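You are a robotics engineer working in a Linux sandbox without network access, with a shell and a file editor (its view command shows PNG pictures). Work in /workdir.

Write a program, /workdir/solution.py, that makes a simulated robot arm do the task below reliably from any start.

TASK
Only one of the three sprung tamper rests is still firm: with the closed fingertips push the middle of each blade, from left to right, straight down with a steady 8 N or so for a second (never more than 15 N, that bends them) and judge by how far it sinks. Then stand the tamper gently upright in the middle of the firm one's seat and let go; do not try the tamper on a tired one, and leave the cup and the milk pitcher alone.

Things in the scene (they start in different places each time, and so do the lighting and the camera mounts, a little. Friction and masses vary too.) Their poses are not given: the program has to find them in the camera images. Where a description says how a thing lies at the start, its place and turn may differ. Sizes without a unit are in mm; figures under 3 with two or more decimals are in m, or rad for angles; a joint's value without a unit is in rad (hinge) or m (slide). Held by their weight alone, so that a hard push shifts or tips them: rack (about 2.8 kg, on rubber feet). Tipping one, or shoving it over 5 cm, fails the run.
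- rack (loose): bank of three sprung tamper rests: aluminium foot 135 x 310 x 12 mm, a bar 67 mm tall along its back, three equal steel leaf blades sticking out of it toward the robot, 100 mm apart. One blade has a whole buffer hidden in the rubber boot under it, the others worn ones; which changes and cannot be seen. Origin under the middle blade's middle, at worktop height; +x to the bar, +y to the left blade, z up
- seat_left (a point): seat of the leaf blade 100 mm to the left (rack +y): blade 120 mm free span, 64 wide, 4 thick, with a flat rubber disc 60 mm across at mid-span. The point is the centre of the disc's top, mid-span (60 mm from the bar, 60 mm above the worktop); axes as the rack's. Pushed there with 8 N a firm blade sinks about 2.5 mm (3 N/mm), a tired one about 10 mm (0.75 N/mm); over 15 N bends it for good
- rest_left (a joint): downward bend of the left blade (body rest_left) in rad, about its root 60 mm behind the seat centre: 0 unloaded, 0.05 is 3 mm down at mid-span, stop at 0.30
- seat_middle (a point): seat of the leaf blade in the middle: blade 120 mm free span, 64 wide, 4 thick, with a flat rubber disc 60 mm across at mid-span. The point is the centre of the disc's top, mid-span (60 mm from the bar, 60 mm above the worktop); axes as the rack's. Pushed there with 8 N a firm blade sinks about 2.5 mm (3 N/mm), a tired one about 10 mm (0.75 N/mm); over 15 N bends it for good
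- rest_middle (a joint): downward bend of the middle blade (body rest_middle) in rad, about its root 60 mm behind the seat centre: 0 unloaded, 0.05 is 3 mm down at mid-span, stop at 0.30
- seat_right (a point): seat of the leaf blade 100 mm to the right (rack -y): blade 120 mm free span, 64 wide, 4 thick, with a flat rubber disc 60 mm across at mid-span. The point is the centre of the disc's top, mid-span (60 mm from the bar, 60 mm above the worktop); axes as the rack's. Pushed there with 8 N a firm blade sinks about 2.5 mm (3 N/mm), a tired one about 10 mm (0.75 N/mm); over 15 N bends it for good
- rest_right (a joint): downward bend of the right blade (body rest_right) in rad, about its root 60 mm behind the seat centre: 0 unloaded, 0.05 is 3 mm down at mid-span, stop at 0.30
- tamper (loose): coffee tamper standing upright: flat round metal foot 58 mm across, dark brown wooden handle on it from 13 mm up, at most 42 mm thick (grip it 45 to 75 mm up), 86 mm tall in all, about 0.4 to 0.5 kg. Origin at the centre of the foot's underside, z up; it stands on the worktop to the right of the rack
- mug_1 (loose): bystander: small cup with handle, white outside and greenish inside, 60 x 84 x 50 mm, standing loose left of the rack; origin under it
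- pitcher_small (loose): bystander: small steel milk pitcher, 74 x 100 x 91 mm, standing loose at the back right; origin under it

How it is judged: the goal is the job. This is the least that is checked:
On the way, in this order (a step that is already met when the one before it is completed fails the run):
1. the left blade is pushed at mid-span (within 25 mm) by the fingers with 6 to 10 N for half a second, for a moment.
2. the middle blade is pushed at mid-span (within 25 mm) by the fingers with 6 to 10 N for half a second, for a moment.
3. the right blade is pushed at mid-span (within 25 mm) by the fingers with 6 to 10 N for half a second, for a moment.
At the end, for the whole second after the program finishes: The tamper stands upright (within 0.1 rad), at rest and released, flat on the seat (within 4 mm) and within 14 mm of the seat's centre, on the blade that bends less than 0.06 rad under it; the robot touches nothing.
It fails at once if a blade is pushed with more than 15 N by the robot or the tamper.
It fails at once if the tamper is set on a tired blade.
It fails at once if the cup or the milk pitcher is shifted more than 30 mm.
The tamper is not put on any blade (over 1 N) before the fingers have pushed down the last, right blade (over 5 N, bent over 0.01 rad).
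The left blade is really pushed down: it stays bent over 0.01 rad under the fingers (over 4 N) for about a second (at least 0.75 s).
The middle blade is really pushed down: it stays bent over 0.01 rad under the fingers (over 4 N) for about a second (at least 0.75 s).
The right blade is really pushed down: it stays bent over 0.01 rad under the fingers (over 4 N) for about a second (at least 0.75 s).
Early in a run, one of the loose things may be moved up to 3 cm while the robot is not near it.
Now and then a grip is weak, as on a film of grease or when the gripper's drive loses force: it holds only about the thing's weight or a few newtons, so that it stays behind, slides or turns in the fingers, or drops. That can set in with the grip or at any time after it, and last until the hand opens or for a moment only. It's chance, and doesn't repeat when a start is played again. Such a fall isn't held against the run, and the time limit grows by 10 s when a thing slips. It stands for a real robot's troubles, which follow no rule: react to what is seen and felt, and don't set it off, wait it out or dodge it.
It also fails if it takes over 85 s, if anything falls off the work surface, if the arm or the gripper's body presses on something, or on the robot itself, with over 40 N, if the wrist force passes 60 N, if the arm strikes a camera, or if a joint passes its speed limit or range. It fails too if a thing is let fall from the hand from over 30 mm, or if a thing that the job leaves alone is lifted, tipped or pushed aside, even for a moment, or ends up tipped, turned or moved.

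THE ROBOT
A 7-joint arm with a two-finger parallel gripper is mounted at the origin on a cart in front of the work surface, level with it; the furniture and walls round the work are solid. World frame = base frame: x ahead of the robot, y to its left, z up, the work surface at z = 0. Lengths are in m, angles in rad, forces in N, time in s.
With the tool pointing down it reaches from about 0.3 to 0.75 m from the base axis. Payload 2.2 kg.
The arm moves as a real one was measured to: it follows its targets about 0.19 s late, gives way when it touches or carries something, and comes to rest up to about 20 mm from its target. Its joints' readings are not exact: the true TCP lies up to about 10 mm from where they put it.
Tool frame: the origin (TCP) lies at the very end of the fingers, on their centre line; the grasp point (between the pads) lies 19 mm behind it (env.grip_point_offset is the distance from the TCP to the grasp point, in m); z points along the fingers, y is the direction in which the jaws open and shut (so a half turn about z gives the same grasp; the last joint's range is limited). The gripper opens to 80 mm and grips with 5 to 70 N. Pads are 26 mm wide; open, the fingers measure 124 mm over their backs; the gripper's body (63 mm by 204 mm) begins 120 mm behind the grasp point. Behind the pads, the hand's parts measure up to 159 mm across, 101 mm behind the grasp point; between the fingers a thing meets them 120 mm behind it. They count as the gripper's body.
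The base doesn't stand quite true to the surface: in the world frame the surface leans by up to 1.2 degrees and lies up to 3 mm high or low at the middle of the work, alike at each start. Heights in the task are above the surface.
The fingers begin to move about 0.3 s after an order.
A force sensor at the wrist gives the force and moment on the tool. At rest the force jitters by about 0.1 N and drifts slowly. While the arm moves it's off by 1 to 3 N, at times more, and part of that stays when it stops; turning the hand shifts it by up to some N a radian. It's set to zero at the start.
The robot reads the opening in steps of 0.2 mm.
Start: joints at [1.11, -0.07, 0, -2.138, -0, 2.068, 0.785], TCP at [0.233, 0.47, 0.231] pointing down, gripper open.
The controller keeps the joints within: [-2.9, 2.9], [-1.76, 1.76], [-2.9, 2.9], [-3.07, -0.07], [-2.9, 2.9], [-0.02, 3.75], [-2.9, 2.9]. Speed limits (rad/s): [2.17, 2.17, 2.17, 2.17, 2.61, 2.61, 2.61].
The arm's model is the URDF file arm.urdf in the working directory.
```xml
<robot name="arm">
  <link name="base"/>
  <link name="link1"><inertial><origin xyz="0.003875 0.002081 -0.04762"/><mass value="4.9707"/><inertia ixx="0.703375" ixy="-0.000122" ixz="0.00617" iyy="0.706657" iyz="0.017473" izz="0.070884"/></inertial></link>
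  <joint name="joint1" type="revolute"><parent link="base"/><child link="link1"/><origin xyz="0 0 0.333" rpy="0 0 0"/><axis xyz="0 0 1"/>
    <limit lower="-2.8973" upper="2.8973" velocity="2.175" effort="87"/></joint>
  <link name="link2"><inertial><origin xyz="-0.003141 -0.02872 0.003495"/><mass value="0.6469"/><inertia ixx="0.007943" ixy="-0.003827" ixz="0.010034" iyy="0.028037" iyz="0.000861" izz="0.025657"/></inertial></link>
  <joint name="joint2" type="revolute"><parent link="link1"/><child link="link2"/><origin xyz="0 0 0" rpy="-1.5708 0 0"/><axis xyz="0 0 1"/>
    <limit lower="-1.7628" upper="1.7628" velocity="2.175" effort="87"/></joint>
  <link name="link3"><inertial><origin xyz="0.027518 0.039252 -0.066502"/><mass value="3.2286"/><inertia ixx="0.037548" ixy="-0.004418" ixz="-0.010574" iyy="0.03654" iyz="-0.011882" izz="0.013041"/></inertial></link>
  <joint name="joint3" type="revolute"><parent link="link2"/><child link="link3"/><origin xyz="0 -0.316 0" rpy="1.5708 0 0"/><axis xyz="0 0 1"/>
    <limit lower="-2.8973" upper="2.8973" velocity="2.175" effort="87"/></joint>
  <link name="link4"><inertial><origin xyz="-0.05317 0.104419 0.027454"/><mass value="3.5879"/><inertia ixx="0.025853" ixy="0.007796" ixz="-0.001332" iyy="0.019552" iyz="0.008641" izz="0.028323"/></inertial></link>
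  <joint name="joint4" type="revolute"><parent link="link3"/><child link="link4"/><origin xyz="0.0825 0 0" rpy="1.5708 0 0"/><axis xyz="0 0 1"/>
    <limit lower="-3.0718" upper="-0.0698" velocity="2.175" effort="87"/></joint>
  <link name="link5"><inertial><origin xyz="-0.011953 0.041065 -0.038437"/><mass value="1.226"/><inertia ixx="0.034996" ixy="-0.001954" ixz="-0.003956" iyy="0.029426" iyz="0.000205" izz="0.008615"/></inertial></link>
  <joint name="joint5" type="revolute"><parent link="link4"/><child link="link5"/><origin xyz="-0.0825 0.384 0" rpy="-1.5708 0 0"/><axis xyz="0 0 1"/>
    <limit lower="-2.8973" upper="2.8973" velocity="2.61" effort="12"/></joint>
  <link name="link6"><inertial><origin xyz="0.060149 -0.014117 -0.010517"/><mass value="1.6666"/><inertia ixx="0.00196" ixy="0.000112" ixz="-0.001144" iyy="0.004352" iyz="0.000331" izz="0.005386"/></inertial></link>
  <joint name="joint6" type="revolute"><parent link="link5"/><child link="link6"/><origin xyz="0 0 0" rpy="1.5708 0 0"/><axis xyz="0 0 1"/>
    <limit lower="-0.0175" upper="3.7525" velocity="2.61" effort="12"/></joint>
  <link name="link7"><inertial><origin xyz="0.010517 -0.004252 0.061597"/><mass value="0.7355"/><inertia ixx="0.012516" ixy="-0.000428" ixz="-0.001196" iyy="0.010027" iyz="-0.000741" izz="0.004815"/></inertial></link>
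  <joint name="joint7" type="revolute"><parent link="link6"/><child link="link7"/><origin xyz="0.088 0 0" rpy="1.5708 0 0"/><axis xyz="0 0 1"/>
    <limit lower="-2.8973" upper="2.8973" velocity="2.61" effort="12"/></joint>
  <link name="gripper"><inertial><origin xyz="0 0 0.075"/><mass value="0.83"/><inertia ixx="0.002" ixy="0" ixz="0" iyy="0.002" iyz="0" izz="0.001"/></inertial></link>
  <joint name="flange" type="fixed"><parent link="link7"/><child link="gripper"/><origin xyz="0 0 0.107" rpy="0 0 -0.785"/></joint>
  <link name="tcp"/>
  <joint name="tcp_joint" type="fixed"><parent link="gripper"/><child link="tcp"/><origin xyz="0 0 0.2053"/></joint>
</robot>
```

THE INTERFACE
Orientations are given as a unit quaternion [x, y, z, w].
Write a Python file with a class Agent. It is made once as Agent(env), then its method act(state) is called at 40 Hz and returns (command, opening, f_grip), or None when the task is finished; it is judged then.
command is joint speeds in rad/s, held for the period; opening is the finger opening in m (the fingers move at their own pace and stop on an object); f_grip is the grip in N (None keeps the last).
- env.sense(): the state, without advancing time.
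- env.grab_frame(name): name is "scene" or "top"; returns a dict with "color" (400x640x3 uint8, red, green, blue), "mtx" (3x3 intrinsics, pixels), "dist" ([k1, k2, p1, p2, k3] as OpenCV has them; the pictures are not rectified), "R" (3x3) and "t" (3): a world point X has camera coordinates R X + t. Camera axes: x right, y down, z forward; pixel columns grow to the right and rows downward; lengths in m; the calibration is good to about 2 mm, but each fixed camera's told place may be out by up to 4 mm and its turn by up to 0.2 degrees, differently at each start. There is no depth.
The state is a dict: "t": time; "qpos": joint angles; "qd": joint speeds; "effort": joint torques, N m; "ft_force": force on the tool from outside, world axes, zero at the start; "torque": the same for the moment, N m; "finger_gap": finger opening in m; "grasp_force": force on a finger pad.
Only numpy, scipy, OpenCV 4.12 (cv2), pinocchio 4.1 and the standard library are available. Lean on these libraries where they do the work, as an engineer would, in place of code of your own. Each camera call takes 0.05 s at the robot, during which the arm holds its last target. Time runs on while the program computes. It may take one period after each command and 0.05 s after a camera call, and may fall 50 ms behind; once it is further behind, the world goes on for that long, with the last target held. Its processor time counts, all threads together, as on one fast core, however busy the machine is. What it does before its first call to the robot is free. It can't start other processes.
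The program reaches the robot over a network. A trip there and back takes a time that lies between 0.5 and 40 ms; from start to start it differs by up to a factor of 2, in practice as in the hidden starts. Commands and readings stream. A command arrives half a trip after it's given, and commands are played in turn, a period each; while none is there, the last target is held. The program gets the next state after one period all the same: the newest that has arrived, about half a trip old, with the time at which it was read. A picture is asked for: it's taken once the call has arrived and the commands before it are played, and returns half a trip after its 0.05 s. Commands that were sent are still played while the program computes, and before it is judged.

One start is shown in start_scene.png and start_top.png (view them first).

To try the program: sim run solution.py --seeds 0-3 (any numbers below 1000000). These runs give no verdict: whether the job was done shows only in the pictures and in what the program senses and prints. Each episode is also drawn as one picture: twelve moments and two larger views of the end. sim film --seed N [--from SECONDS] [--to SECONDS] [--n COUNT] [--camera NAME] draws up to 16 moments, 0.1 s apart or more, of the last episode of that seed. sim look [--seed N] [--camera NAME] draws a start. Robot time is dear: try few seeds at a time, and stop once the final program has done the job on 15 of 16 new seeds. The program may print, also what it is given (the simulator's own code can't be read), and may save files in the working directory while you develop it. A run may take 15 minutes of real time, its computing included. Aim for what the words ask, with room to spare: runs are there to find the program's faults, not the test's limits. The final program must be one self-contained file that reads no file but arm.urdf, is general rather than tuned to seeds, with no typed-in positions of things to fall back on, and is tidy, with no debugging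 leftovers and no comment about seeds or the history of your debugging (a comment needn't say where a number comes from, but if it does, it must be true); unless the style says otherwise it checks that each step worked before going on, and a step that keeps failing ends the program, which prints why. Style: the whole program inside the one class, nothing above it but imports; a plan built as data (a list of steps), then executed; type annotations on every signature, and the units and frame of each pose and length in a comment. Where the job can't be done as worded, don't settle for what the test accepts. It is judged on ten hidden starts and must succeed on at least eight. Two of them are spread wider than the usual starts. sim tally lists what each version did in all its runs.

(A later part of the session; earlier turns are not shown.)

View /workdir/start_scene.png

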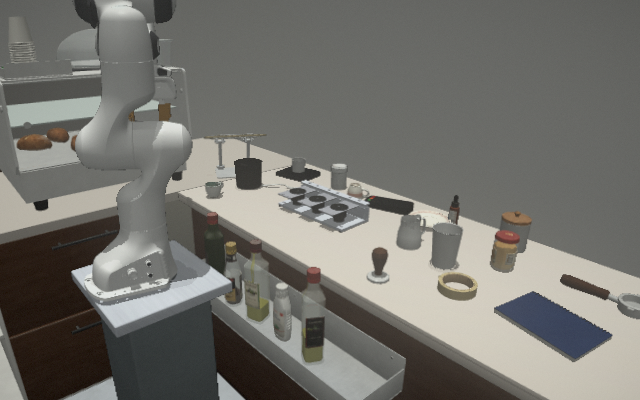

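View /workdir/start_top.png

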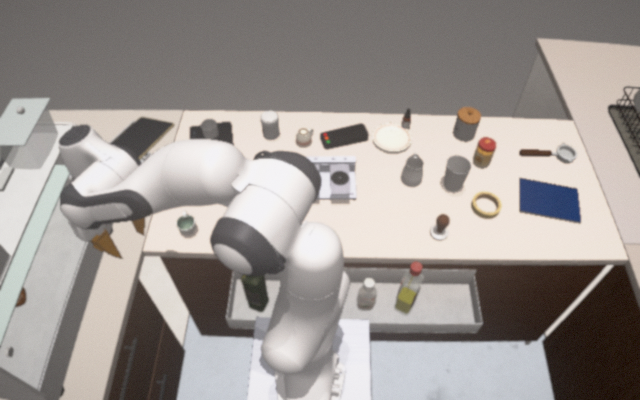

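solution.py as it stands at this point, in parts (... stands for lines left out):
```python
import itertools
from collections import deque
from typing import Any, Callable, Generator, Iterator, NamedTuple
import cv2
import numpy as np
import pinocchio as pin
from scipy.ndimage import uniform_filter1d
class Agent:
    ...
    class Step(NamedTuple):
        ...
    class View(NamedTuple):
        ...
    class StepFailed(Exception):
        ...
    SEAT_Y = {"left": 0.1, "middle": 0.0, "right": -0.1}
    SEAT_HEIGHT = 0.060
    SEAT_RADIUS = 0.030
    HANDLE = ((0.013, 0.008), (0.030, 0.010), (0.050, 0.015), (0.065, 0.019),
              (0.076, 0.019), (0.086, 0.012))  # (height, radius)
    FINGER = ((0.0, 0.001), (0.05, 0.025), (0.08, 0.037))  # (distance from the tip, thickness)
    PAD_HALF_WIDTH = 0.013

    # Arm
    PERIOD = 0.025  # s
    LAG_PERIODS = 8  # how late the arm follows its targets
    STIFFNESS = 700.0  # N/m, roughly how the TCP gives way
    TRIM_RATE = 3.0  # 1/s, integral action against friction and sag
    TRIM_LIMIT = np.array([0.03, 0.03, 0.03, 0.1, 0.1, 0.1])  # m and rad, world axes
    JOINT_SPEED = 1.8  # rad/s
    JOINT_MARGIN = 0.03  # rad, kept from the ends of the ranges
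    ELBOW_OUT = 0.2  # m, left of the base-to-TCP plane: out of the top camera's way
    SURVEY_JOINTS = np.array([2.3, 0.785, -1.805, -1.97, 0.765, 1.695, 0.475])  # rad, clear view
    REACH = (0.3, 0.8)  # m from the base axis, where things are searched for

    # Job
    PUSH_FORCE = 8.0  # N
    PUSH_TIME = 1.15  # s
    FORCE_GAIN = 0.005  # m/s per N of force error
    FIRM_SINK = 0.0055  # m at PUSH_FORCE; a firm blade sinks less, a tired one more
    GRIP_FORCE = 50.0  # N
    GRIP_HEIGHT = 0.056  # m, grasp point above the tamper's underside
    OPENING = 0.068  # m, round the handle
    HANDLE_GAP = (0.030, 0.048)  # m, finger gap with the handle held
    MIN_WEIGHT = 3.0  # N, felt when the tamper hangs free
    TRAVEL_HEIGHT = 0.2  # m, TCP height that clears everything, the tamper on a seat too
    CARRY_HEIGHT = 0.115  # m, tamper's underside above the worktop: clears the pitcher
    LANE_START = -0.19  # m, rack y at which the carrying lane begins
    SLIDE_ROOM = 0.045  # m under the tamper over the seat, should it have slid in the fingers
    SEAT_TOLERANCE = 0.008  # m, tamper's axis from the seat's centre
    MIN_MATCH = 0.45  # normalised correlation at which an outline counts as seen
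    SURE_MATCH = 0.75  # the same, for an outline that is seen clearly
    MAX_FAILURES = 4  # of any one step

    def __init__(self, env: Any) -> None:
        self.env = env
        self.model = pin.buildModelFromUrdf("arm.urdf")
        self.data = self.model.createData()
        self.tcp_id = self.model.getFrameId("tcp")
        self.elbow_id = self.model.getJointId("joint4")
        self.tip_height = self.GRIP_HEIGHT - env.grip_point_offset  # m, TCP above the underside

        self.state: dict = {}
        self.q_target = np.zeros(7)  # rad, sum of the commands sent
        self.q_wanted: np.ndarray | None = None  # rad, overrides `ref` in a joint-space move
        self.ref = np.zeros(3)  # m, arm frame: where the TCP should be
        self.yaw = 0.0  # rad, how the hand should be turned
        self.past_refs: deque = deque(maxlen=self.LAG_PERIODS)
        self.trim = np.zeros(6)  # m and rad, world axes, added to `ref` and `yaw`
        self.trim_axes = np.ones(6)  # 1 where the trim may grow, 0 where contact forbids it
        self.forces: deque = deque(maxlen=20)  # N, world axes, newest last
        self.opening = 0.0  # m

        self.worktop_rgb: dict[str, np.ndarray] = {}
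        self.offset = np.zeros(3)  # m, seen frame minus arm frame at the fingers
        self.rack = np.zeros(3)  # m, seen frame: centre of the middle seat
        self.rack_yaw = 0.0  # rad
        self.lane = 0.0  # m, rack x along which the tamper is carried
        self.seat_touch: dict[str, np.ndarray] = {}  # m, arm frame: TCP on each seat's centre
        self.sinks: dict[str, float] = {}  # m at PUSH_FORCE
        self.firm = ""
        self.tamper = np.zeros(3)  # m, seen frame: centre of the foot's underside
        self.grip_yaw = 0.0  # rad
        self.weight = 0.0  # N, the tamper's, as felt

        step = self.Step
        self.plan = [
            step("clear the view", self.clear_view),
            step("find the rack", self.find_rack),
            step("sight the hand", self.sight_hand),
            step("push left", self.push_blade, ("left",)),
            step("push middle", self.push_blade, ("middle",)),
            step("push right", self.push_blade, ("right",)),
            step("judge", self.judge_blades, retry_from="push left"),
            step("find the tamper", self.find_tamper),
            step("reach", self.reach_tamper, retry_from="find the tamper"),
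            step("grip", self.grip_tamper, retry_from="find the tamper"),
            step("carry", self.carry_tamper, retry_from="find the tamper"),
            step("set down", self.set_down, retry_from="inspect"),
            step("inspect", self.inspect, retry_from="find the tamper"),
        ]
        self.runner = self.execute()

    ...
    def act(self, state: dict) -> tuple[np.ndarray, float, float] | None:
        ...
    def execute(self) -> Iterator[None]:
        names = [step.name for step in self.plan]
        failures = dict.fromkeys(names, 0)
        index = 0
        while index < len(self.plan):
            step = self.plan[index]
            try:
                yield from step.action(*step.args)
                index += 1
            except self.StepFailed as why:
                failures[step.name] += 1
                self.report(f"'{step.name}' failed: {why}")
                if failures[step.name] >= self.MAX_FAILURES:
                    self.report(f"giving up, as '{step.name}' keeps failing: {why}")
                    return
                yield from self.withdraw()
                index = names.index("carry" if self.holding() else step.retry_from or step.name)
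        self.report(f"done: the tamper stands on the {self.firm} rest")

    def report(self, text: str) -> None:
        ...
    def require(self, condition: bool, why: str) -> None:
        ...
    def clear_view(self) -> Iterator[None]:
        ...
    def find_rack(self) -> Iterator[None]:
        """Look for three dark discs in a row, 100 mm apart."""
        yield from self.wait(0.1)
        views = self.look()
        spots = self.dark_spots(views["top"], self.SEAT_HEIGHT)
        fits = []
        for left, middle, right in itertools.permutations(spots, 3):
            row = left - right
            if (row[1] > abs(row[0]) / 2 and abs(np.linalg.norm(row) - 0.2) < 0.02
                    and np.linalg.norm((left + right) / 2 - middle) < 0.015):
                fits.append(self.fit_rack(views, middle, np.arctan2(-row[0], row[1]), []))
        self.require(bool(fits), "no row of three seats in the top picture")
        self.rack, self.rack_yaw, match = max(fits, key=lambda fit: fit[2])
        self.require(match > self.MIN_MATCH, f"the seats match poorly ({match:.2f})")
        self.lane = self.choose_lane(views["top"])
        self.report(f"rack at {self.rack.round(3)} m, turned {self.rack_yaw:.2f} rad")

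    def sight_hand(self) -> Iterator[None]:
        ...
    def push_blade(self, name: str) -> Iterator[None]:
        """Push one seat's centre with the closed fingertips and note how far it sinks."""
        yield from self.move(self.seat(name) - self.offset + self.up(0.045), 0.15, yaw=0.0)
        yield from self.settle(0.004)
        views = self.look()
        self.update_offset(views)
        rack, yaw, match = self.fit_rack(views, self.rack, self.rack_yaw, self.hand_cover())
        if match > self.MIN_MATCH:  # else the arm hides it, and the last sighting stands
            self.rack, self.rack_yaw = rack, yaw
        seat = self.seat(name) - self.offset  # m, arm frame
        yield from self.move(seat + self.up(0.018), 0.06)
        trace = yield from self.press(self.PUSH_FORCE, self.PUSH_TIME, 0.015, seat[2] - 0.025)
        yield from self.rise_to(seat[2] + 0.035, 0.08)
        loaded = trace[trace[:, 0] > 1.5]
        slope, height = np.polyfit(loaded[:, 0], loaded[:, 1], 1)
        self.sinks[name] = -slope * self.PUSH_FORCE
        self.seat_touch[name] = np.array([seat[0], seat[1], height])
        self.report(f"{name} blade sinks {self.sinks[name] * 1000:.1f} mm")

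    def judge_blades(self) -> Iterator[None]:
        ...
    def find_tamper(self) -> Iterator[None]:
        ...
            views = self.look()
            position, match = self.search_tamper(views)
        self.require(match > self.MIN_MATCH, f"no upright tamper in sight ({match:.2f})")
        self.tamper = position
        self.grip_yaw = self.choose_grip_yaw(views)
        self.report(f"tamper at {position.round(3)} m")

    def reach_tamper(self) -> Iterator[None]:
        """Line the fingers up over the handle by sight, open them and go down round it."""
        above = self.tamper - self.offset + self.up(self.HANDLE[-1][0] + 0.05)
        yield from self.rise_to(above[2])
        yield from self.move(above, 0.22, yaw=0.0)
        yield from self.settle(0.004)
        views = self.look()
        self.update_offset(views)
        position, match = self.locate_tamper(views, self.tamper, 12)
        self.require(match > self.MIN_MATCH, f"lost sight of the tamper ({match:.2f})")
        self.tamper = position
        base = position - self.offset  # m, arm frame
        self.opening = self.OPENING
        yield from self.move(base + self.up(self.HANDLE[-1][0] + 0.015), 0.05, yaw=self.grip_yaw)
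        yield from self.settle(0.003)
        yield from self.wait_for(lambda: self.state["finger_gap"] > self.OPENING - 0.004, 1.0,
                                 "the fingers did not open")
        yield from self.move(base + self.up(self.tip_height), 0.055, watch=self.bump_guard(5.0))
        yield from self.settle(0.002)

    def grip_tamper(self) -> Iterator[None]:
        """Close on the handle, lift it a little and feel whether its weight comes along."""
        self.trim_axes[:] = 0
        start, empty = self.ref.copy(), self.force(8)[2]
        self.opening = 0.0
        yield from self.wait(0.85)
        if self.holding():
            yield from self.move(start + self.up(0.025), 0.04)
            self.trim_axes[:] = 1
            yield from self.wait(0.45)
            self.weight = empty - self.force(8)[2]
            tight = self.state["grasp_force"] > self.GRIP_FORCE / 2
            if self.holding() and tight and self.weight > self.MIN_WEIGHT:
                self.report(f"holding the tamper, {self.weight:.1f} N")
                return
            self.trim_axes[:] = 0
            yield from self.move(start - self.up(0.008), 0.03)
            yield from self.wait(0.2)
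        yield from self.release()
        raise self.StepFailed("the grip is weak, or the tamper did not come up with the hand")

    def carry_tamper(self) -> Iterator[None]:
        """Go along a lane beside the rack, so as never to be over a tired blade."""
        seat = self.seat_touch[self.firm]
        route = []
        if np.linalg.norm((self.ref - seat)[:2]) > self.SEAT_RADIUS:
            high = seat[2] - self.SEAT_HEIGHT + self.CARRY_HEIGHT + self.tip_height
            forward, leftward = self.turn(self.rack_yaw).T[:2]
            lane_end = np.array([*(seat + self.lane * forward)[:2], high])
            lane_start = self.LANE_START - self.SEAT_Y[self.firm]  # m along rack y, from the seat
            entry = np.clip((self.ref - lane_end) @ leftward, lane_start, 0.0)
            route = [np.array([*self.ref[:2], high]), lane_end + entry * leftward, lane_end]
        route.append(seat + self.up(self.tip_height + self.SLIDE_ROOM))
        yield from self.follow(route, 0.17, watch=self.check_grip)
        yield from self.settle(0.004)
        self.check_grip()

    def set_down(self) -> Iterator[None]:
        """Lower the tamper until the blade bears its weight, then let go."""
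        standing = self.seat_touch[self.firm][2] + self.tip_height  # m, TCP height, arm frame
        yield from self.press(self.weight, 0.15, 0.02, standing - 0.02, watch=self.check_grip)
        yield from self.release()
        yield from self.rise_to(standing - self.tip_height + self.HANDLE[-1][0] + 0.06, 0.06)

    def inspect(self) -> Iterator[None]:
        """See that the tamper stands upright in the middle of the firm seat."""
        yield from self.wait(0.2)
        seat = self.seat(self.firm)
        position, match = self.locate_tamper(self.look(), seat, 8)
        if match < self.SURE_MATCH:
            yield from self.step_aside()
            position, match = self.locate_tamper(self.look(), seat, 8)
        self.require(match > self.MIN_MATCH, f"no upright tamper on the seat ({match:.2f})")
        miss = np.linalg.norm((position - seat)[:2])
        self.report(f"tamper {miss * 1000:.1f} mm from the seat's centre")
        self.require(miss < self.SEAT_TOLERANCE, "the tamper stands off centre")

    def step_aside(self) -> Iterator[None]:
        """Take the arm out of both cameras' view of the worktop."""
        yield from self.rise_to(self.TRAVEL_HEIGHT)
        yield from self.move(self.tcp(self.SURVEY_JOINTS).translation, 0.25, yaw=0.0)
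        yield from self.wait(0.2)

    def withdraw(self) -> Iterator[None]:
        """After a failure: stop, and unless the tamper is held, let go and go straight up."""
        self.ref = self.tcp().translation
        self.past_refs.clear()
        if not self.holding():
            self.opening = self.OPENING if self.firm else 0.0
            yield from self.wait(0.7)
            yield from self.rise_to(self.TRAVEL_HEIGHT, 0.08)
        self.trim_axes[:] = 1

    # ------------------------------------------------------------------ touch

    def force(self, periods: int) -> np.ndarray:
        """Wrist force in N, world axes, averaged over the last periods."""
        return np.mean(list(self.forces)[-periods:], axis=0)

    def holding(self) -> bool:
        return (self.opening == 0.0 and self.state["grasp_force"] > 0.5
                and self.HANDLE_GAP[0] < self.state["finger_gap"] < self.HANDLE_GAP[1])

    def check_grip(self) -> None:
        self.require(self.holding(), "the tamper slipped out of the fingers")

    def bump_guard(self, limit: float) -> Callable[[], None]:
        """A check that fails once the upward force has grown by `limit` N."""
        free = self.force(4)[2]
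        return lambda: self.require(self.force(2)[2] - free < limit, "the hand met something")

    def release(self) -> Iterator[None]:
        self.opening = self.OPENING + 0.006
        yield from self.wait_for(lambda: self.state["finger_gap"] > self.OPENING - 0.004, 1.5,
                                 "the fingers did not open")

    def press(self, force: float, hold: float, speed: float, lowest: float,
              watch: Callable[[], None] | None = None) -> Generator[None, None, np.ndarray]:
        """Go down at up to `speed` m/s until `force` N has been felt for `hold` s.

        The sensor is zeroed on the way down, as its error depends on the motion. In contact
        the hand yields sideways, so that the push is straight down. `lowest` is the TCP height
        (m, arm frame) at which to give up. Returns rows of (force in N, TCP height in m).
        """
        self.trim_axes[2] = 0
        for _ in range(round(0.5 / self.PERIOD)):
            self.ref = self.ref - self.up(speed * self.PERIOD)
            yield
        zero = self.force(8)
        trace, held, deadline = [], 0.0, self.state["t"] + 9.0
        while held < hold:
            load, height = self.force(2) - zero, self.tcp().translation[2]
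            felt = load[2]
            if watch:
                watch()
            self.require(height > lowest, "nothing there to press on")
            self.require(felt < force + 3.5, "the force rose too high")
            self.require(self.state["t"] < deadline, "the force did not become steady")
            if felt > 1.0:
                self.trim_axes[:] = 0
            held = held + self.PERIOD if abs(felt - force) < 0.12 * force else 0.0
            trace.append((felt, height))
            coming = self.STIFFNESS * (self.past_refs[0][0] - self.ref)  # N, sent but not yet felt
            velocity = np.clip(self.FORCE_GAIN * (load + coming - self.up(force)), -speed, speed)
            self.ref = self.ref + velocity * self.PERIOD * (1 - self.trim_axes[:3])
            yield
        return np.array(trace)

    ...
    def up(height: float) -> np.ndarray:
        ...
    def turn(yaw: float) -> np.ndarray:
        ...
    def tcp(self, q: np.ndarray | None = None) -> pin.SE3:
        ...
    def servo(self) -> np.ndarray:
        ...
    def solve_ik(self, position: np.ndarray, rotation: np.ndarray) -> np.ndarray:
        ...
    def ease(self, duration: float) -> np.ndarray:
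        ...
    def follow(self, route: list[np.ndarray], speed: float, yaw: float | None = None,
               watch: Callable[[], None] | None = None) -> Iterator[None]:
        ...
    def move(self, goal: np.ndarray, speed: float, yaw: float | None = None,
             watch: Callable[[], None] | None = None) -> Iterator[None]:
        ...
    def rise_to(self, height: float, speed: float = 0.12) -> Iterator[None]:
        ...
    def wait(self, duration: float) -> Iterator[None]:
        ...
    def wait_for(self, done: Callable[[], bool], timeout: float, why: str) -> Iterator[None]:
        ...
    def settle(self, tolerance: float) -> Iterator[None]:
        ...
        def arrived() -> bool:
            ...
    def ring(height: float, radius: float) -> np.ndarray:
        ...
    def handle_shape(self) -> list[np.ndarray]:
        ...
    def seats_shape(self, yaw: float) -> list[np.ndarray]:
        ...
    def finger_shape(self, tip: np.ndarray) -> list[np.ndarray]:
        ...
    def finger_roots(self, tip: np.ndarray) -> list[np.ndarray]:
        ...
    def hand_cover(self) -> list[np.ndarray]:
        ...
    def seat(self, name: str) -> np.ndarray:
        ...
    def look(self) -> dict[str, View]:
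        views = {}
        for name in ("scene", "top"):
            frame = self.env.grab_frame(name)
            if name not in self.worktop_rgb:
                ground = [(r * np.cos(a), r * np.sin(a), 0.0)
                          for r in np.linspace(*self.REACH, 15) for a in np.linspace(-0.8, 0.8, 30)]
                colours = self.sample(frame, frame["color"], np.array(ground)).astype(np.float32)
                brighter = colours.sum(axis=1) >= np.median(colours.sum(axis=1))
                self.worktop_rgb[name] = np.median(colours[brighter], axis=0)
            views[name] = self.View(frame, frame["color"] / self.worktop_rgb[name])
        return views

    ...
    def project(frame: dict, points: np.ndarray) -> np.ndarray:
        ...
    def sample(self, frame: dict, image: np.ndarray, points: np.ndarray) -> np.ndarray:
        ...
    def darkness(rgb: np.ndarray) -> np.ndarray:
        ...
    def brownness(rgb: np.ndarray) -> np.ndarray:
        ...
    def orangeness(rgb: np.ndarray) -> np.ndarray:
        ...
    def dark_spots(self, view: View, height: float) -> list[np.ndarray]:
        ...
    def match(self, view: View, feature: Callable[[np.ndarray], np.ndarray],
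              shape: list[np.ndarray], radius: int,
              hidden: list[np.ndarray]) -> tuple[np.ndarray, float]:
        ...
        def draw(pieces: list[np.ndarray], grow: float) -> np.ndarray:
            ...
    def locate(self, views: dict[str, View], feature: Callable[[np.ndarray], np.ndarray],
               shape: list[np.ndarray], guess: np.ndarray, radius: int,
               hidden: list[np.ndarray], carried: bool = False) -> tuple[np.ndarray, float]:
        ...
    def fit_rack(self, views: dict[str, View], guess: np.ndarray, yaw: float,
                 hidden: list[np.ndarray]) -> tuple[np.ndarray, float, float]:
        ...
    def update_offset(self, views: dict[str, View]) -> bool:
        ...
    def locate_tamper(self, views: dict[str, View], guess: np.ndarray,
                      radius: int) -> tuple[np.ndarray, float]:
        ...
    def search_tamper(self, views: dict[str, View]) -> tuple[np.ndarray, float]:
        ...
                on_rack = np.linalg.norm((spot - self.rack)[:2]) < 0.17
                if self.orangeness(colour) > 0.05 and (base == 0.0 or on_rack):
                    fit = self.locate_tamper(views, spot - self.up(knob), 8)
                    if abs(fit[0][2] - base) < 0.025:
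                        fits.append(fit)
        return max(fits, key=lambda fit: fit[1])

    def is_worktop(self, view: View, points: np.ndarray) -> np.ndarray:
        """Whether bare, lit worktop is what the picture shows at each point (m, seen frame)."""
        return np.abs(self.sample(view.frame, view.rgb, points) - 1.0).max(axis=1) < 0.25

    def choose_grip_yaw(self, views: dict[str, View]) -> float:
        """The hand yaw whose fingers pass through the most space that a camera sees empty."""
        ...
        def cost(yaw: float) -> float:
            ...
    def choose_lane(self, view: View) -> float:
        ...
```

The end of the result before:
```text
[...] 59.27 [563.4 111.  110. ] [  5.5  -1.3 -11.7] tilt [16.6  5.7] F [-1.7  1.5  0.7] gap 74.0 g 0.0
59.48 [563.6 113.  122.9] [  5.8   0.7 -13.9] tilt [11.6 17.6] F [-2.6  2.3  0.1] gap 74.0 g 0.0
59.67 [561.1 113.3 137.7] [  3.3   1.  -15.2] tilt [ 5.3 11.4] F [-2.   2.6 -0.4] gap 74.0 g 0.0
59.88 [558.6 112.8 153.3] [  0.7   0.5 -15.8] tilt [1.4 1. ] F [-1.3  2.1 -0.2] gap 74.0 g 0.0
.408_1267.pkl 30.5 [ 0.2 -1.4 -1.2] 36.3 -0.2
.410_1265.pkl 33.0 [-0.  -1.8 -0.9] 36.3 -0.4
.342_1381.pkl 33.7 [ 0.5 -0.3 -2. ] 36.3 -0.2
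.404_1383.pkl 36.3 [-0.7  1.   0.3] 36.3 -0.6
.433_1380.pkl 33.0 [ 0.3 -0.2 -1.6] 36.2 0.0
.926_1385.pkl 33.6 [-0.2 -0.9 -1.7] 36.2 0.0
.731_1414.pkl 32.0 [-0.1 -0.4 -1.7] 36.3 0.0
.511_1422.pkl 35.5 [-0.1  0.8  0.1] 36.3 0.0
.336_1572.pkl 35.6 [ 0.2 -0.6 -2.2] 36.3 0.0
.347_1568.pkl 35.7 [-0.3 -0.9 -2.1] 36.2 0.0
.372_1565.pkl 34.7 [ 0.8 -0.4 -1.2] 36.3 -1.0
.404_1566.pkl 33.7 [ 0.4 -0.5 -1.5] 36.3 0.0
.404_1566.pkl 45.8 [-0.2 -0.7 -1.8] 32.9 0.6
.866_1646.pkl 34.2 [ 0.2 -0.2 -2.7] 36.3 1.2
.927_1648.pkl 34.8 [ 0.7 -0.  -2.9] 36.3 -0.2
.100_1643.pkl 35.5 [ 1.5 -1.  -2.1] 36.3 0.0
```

```bash
cd /workdir; python3 - <<'E'
s=open('solution.py').read()
def rep(a,b):
    global s
    assert s.count(a)==1,(s.count(a),a)
    s=s.replace(a,b)
def between(a,b,new):
    global s
    i=s.index(a); j=s.index(b,i); s=s[:i]+new+s[j:]
rep('''names.index("carry" if self.holding() else step.retry_from or step.name)''','''names.index(step.retry_from or step.name)''')
rep('''            step("set down"''','''            step("bring over", self.bring_over_seat, retry_from="find the tamper"),
            step("set down"''')
between("    def grip_tamper","    def set_down",'''    def grip_tamper(self) -> Iterator[None]:
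        """Close on the handle, lift it a little and feel whether its weight comes along."""
        self.trim_axes[:] = 0
        self.refuge, self.empty_force = self.ref.copy(), self.force(8)[2]
        self.opening = 0.0
        yield from self.wait(0.85)
        self.grip_gap = self.state["finger_gap"]
        self.check_tight()
        yield from self.rise_to(self.refuge[2] + self.SKIM_HEIGHT, 0.03)
        yield from self.wait(0.7)
        self.check_tight()
        self.weight = self.empty_force - self.force(8)[2]
        self.require(self.weight > self.MIN_WEIGHT, "the tamper did not come up with the hand")
        self.report(f"holding the tamper, {self.weight:.1f} N")

    def carry_tamper(self) -> Iterator[None]:
        """Go along a lane beside the rack to the firm blade, never over a tired one.

        Where the way is free the tamper skims the worktop, since a fall would topple it.
        """
        seat = self.seat_touch[self.firm]
        if np.linalg.norm((self.ref - seat)[:2]) < self.SEAT_RADIUS:
            return
        ground = seat[2] - self.SEAT_HEIGHT + self.tip_height  # m, TCP with the tamper standing
        entry, end = (point + seat - self.seat(self.firm) for point in self.lane_points())
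        if self.way_is_free:
            entry[2], end[2] = self.ref[2], ground + self.SKIM_HEIGHT
            yield from self.follow([entry, end], 0.11, watch=self.watch_skimming)
        else:
            entry[2] = end[2] = ground + self.CARRY_HEIGHT
            yield from self.follow([np.array([*self.ref[:2], entry[2]]), entry, end], 0.15,
                                   watch=self.check_held)
        self.refuge = np.array([*end[:2], ground])
        yield from self.wait(0.5)
        self.require(self.empty_force - self.force(8)[2] > self.weight / 2,
                     "the tamper has slid down in the fingers")

    def bring_over_seat(self) -> Iterator[None]:
        over = self.seat_touch[self.firm] + self.up(self.tip_height + self.SEAT_CLEARANCE)
        if self.ref[2] < over[2]:
            yield from self.move(np.array([*self.ref[:2], over[2]]), 0.08, watch=self.check_tight)
        self.check_tight()
        bump = self.bump_guard(8.0)

        def watch() -> None:
            self.check_held()
            bump()

        yield from self.move(over, 0.1, watch=watch)
        yield from self.settle(0.004)
        self.check_held()

''')
rep("standing - 0.02, watch=self.check_grip)","standing - 0.02, watch=self.check_held)")
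rep("self.press(self.weight, 0.15, 0.02,","self.press(self.weight, 0.15, 0.015,")
between("    def withdraw","    # ------------------------------------------------------------------ touch",'''    def withdraw(self) -> Iterator[None]:
        """After a failure: stop, put down what is held, let go and go straight up."""
        self.ref = self.tcp().translation
        self.past_refs.clear()
        self.trim_axes[:] = 0
        yield from self.wait(0.4)
        if self.holding():
            yield from self.put_down()
        if self.state["finger_gap"] > 0.005:
            self.opening = self.OPENING
            yield from self.wait(0.9)
        yield from self.rise_to(self.TRAVEL_HEIGHT, 0.09)

    def put_down(self) -> Iterator[None]:
        """Stand the tamper on the last safe spot, however far it has slid in the fingers."""
        if np.linalg.norm((self.ref - self.refuge)[:2]) > 0.02:
            yield from self.rise_to(self.ref[2] + self.SEAT_CLEARANCE)
            yield from self.move(np.array([*self.refuge[:2], self.ref[2]]), 0.1)
            self.trim_axes[:] = 0
        while self.holding() and self.ref[2] > self.refuge[2] - 0.025:
            near = self.tcp().translation[2] - self.refuge[2] < 0.03
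            if near and self.force(4)[2] > self.empty_force - 0.5:
                break
            self.ref = self.ref - self.up((0.025 if near else 0.07) * self.PERIOD)
            yield

''')
between("    def check_grip","    def release",'''    def check_held(self) -> None:
        self.require(self.holding(), "the tamper is not in the fingers")

    def check_tight(self) -> None:
        """The pad force sags, or the gap changes, as the rounded handle starts to slide."""
        self.check_held()
        self.require(self.state["grasp_force"] > 0.7 * self.GRIP_FORCE
                     and abs(self.state["finger_gap"] - self.grip_gap) < 0.0005,
                     "the grip is slipping")

    def watch_skimming(self) -> None:
        self.refuge = np.array([*self.tcp().translation[:2], self.ref[2] - self.SKIM_HEIGHT])
        self.check_tight()

    def bump_guard(self, limit: float) -> Callable[[], None]:
        """A check that fails once the wrist force has changed by `limit` N."""
        free = self.force(4)
        return lambda: self.require(np.linalg.norm(self.force(3) - free) < limit,
                                    "the hand met something")

''')
rep("self.bump_guard(5.0)","self.bump_guard(5.5)")
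between("            coming = self.STIFFNESS","            yield\n        return np.array(trace)",'''            velocity = self.up(-speed)
            if touching:
                coming = self.STIFFNESS * (self.past_refs[0][0] - self.ref)  # N, not yet felt
                velocity = np.clip(self.FORCE_GAIN * (load + coming - self.up(force)),
                                   -speed, speed)
            self.ref = self.ref + velocity * self.PERIOD
''')
rep('''            if felt > 1.0:
                self.trim_axes[:] = 0
''','''            touching = felt > 1.0
            if touching:
                self.trim_axes[:] = 0
''')
rep("STIFFNESS = 700.0  # N/m, roughly how the TCP gives way","STIFFNESS = 1200.0  # N/m, roughly how the TCP gives way in contact")
rep("FORCE_GAIN = 0.005","FORCE_GAIN = 0.0045")
rep("0.015, seat[2]","0.013, seat[2]")
rep("GRIP_HEIGHT = 0.056","GRIP_HEIGHT = 0.059")
rep("HANDLE_GAP = (0.030,","HANDLE_GAP = (0.025,")
between("    CARRY_HEIGHT =","    SEAT_TOLERANCE",'''    SKIM_HEIGHT = 0.018  # m, tamper's underside above the worktop, where the way is free
    CARRY_HEIGHT = 0.115  # m, the same where it is not: clears the pitcher
    SEAT_CLEARANCE = 0.024  # m, tamper's underside above the seat on the way in: clears the bar
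    LANE_X = (-0.115, 0.135)  # m, rack frame: the lanes before the blades and behind the bar
    LANE_START = -0.21  # m, rack y at which the lanes begin
''')
rep('''        self.weight = 0.0  # N, the tamper's, as felt
''','''        self.grip_gap = 0.0  # m, finger gap when the handle was gripped
        self.empty_force = 0.0  # N, upward wrist force before the grip
        self.weight = 0.0  # N, the tamper's, as felt
        self.way_is_free = False
        self.refuge = np.zeros(3)  # m, arm frame: TCP at which the tamper can be put down
''')
rep('''        self.offset = np.zeros(3)''','''        self.recent_views: deque = deque(maxlen=8)
        self.offset = np.zeros(3)''')
rep('''            views[name] = self.View(frame, frame["color"] / self.worktop_rgb[name])
''','''            views[name] = self.View(frame, frame["color"] / self.worktop_rgb[name])
        self.recent_views.extend(views.values())
''')
between("        views = self.look()\n        position, match = self.search_tamper","    def reach_tamper",'''        position, match = self.search_tamper(self.look())
        if match < self.SURE_MATCH:
            yield from self.step_aside()
            position, match = self.search_tamper(self.look())
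        self.require(match > self.MIN_MATCH, f"no upright tamper in sight ({match:.2f})")
        self.tamper = position
        self.grip_yaw = self.choose_grip_yaw()
        self.way_is_free = self.can_skim()
        self.report(f"tamper at {position.round(3)} m")

''')
s=s[:s.index("    def is_worktop")]+'''    # ------------------------------------------------------------------ free space

    def is_worktop(self, view: View, points: np.ndarray) -> np.ndarray:
        """Whether bare, lit worktop is what the picture shows at each point (m, seen frame)."""
        rgb = self.sample(view.frame, view.rgb, points)
        return (np.abs(rgb.mean(axis=1) - 1.0) < 0.25) & (np.abs(rgb[:, 0] - rgb[:, 2]) < 0.08)

    def is_empty(self, points: np.ndarray) -> np.ndarray:
        """A point (m, seen frame) is empty if any recent picture shows the worktop behind it."""
        return np.any([self.is_worktop(view, points) for view in self.recent_views], axis=0)

    def choose_grip_yaw(self) -> float:
        """The hand yaw at which the open fingers pass through the most empty space."""
        space = np.array([(x, side * y, z) for x in (-0.02, 0.0, 0.02) for side in (-1, 1)
                          for z, outer in ((0.04, 0.055), (0.06, 0.065), (0.085, 0.075))
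                          for y in np.linspace(0.04, outer, 4)])

        def cost(yaw: float) -> float:
            return 0.05 * abs(yaw) - self.is_empty(self.tamper + space @ self.turn(yaw).T).mean()

        return min(np.linspace(-1.4, 1.4, 15), key=cost)

    def choose_lane(self, view: View) -> float:
        """Rack x (m) of the lane: before the blades if there is worktop there, else behind."""
        front, behind = self.LANE_X
        ends = np.array([(front, y, 0.0) for y in (self.LANE_START, self.SEAT_Y["left"])])
        edge = (ends @ self.turn(self.rack_yaw).T)[:, 0].min() - 0.01
        strip = np.array([(edge, y, -self.SEAT_HEIGHT) for y in np.linspace(-0.4, 0.1, 30)])
        return front if self.is_worktop(view, self.rack + strip).mean() > 0.5 else behind

    def lane_points(self) -> np.ndarray:
        """Where the tamper joins the lane and leaves it for the firm seat (m, seen frame)."""
        axes, goal = self.turn(self.rack_yaw), self.SEAT_Y[self.firm]
        join = np.clip((self.tamper - self.rack) @ axes[:, 1], self.LANE_START, goal)
        return self.rack + np.array([(self.lane, join, 0.0), (self.lane, goal, 0.0)]) @ axes.T

    def can_skim(self) -> bool:
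        """Whether tamper and fingers can go to the lane's end low down without meeting anything."""
        entry, end = self.lane_points()
        way = np.vstack([np.linspace(self.tamper, entry, 30), np.linspace(entry, end, 30)])
        way[:, 2] = self.tamper[2]
        swept = np.vstack([way + point for height in (0.025, 0.045)
                           for point in self.ring(height, 0.05)[::2]])

        def by_rack(points: np.ndarray, margin: float) -> np.ndarray:
            x, y, _ = ((points - self.rack) @ self.turn(self.rack_yaw)).T
            return ((self.LANE_X[0] - margin < x) & (x < self.LANE_X[1] + margin)
                    & (self.LANE_START - margin < y) & (y < 0.16))

        # The rack and the tamper hide the worktop round them; the lane keeps clear of the rack.
        unsure = by_rack(swept, 0.015) | (np.linalg.norm((swept - self.tamper)[:, :2], axis=1) < 0.06)
        blocked = np.count_nonzero(~self.is_empty(swept) & ~unsure)
        return blocked < 4 and not by_rack(way, -0.02).any()
'''
open('solution.py','w').write(s)
E
cat > off4.py <<'E'
import pickle,numpy as np,time,sys,glob,cv2
from solution import Agent
np.set_printoptions(precision=2,suppress=True)
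class Env:
    grip_point_offset=.0189
    def grab_frame(s,n): return s.F[n]
ims=[]
for fn in sorted(glob.glob('data/r*.pkl')):
    fr,_=pickle.load(open(fn,'rb')); e=Env(); a=Agent(e)
    k=next(i for i,f in enumerate(fr) if f[5].any())
    a.rack,a.rack_yaw,a.tamper=fr[k][3:6]
    for i in range(k):
        e.F=fr[i][1]; v=a.look()
        if i==0: a.lane=a.choose_lane(v['top']); v0=v
    o=[];orig=a.is_empty;last={}
    def spy(p): r=orig(p); last['p']=p;last['r']=r; return r
    a.is_empty=spy
    for a.firm in ('right','middle','left'): o.append(a.can_skim())
    im=v0['top'].frame['color'][...,::-1].copy(); im=cv2.resize(im,None,fx=1.5,fy=1.5)
    for u,r in zip(a.project(v0['top'].frame,last['p']),last['r']): cv2.circle(im,tuple((u*1.5).astype(int)),0 if r else 1,(0,160,0) if r else (0,0,255),-1)
    ims.append(im[190:420,280:760])
    print(fn[-13:],a.rack,round(a.rack_yaw,2),a.lane,o,round(a.choose_grip_yaw(),1))
while len(ims)%3: ims.append(ims[0]*0)
cv2.imwrite('z.png',np.vstack([np.hstack(ims[i:i+3]) for i in range(0,len(ims),3)]))
E
python3 off4.py
```

View /workdir/z.png

```text
.408_1267.pkl [0.47 0.07 0.06] 0.26 0.135 [True, True, True] -0.2
.410_1265.pkl [0.58 0.07 0.07] -0.31 -0.115 [True, True, True] -0.4
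.342_1381.pkl [0.56 0.01 0.07] -0.24 -0.115 [True, True, True] -0.2
.404_1383.pkl [0.59 0.05 0.06] -0.27 -0.115 [True, True, True] -0.6
.433_1380.pkl [0.48 0.05 0.06] 0.05 0.135 [True, True, True] 0.0
.926_1385.pkl [0.53 0.   0.06] -0.12 -0.115 [True, True, True] 0.0
.731_1414.pkl [0.52 0.09 0.07] -0.08 -0.115 [True, True, True] 0.0
.511_1422.pkl [0.47 0.14 0.06] -0.17 0.135 [True, True, True] 0.0
.336_1572.pkl [0.47 0.1  0.06] -0.29 0.135 [np.False_, np.False_, np.False_] 0.0
.347_1568.pkl [ 0.63 -0.04  0.07] -0.21 -0.115 [True, True, True] 0.0
.372_1565.pkl [ 0.53 -0.05  0.07] 0.14 -0.115 [True, np.False_, np.False_] 0.4
.404_1566.pkl [0.55 0.12 0.06] 0.17 -0.115 [True, True, True] 0.0
.866_1646.pkl [0.52 0.08 0.07] 0.23 -0.115 [True, True, True] 1.2
.927_1648.pkl [ 0.56 -0.05  0.07] -0.13 -0.115 [True, True, True] -0.2
.100_1643.pkl [0.44 0.17 0.06] -0.19 0.135 [True, True, True] 0.0
```

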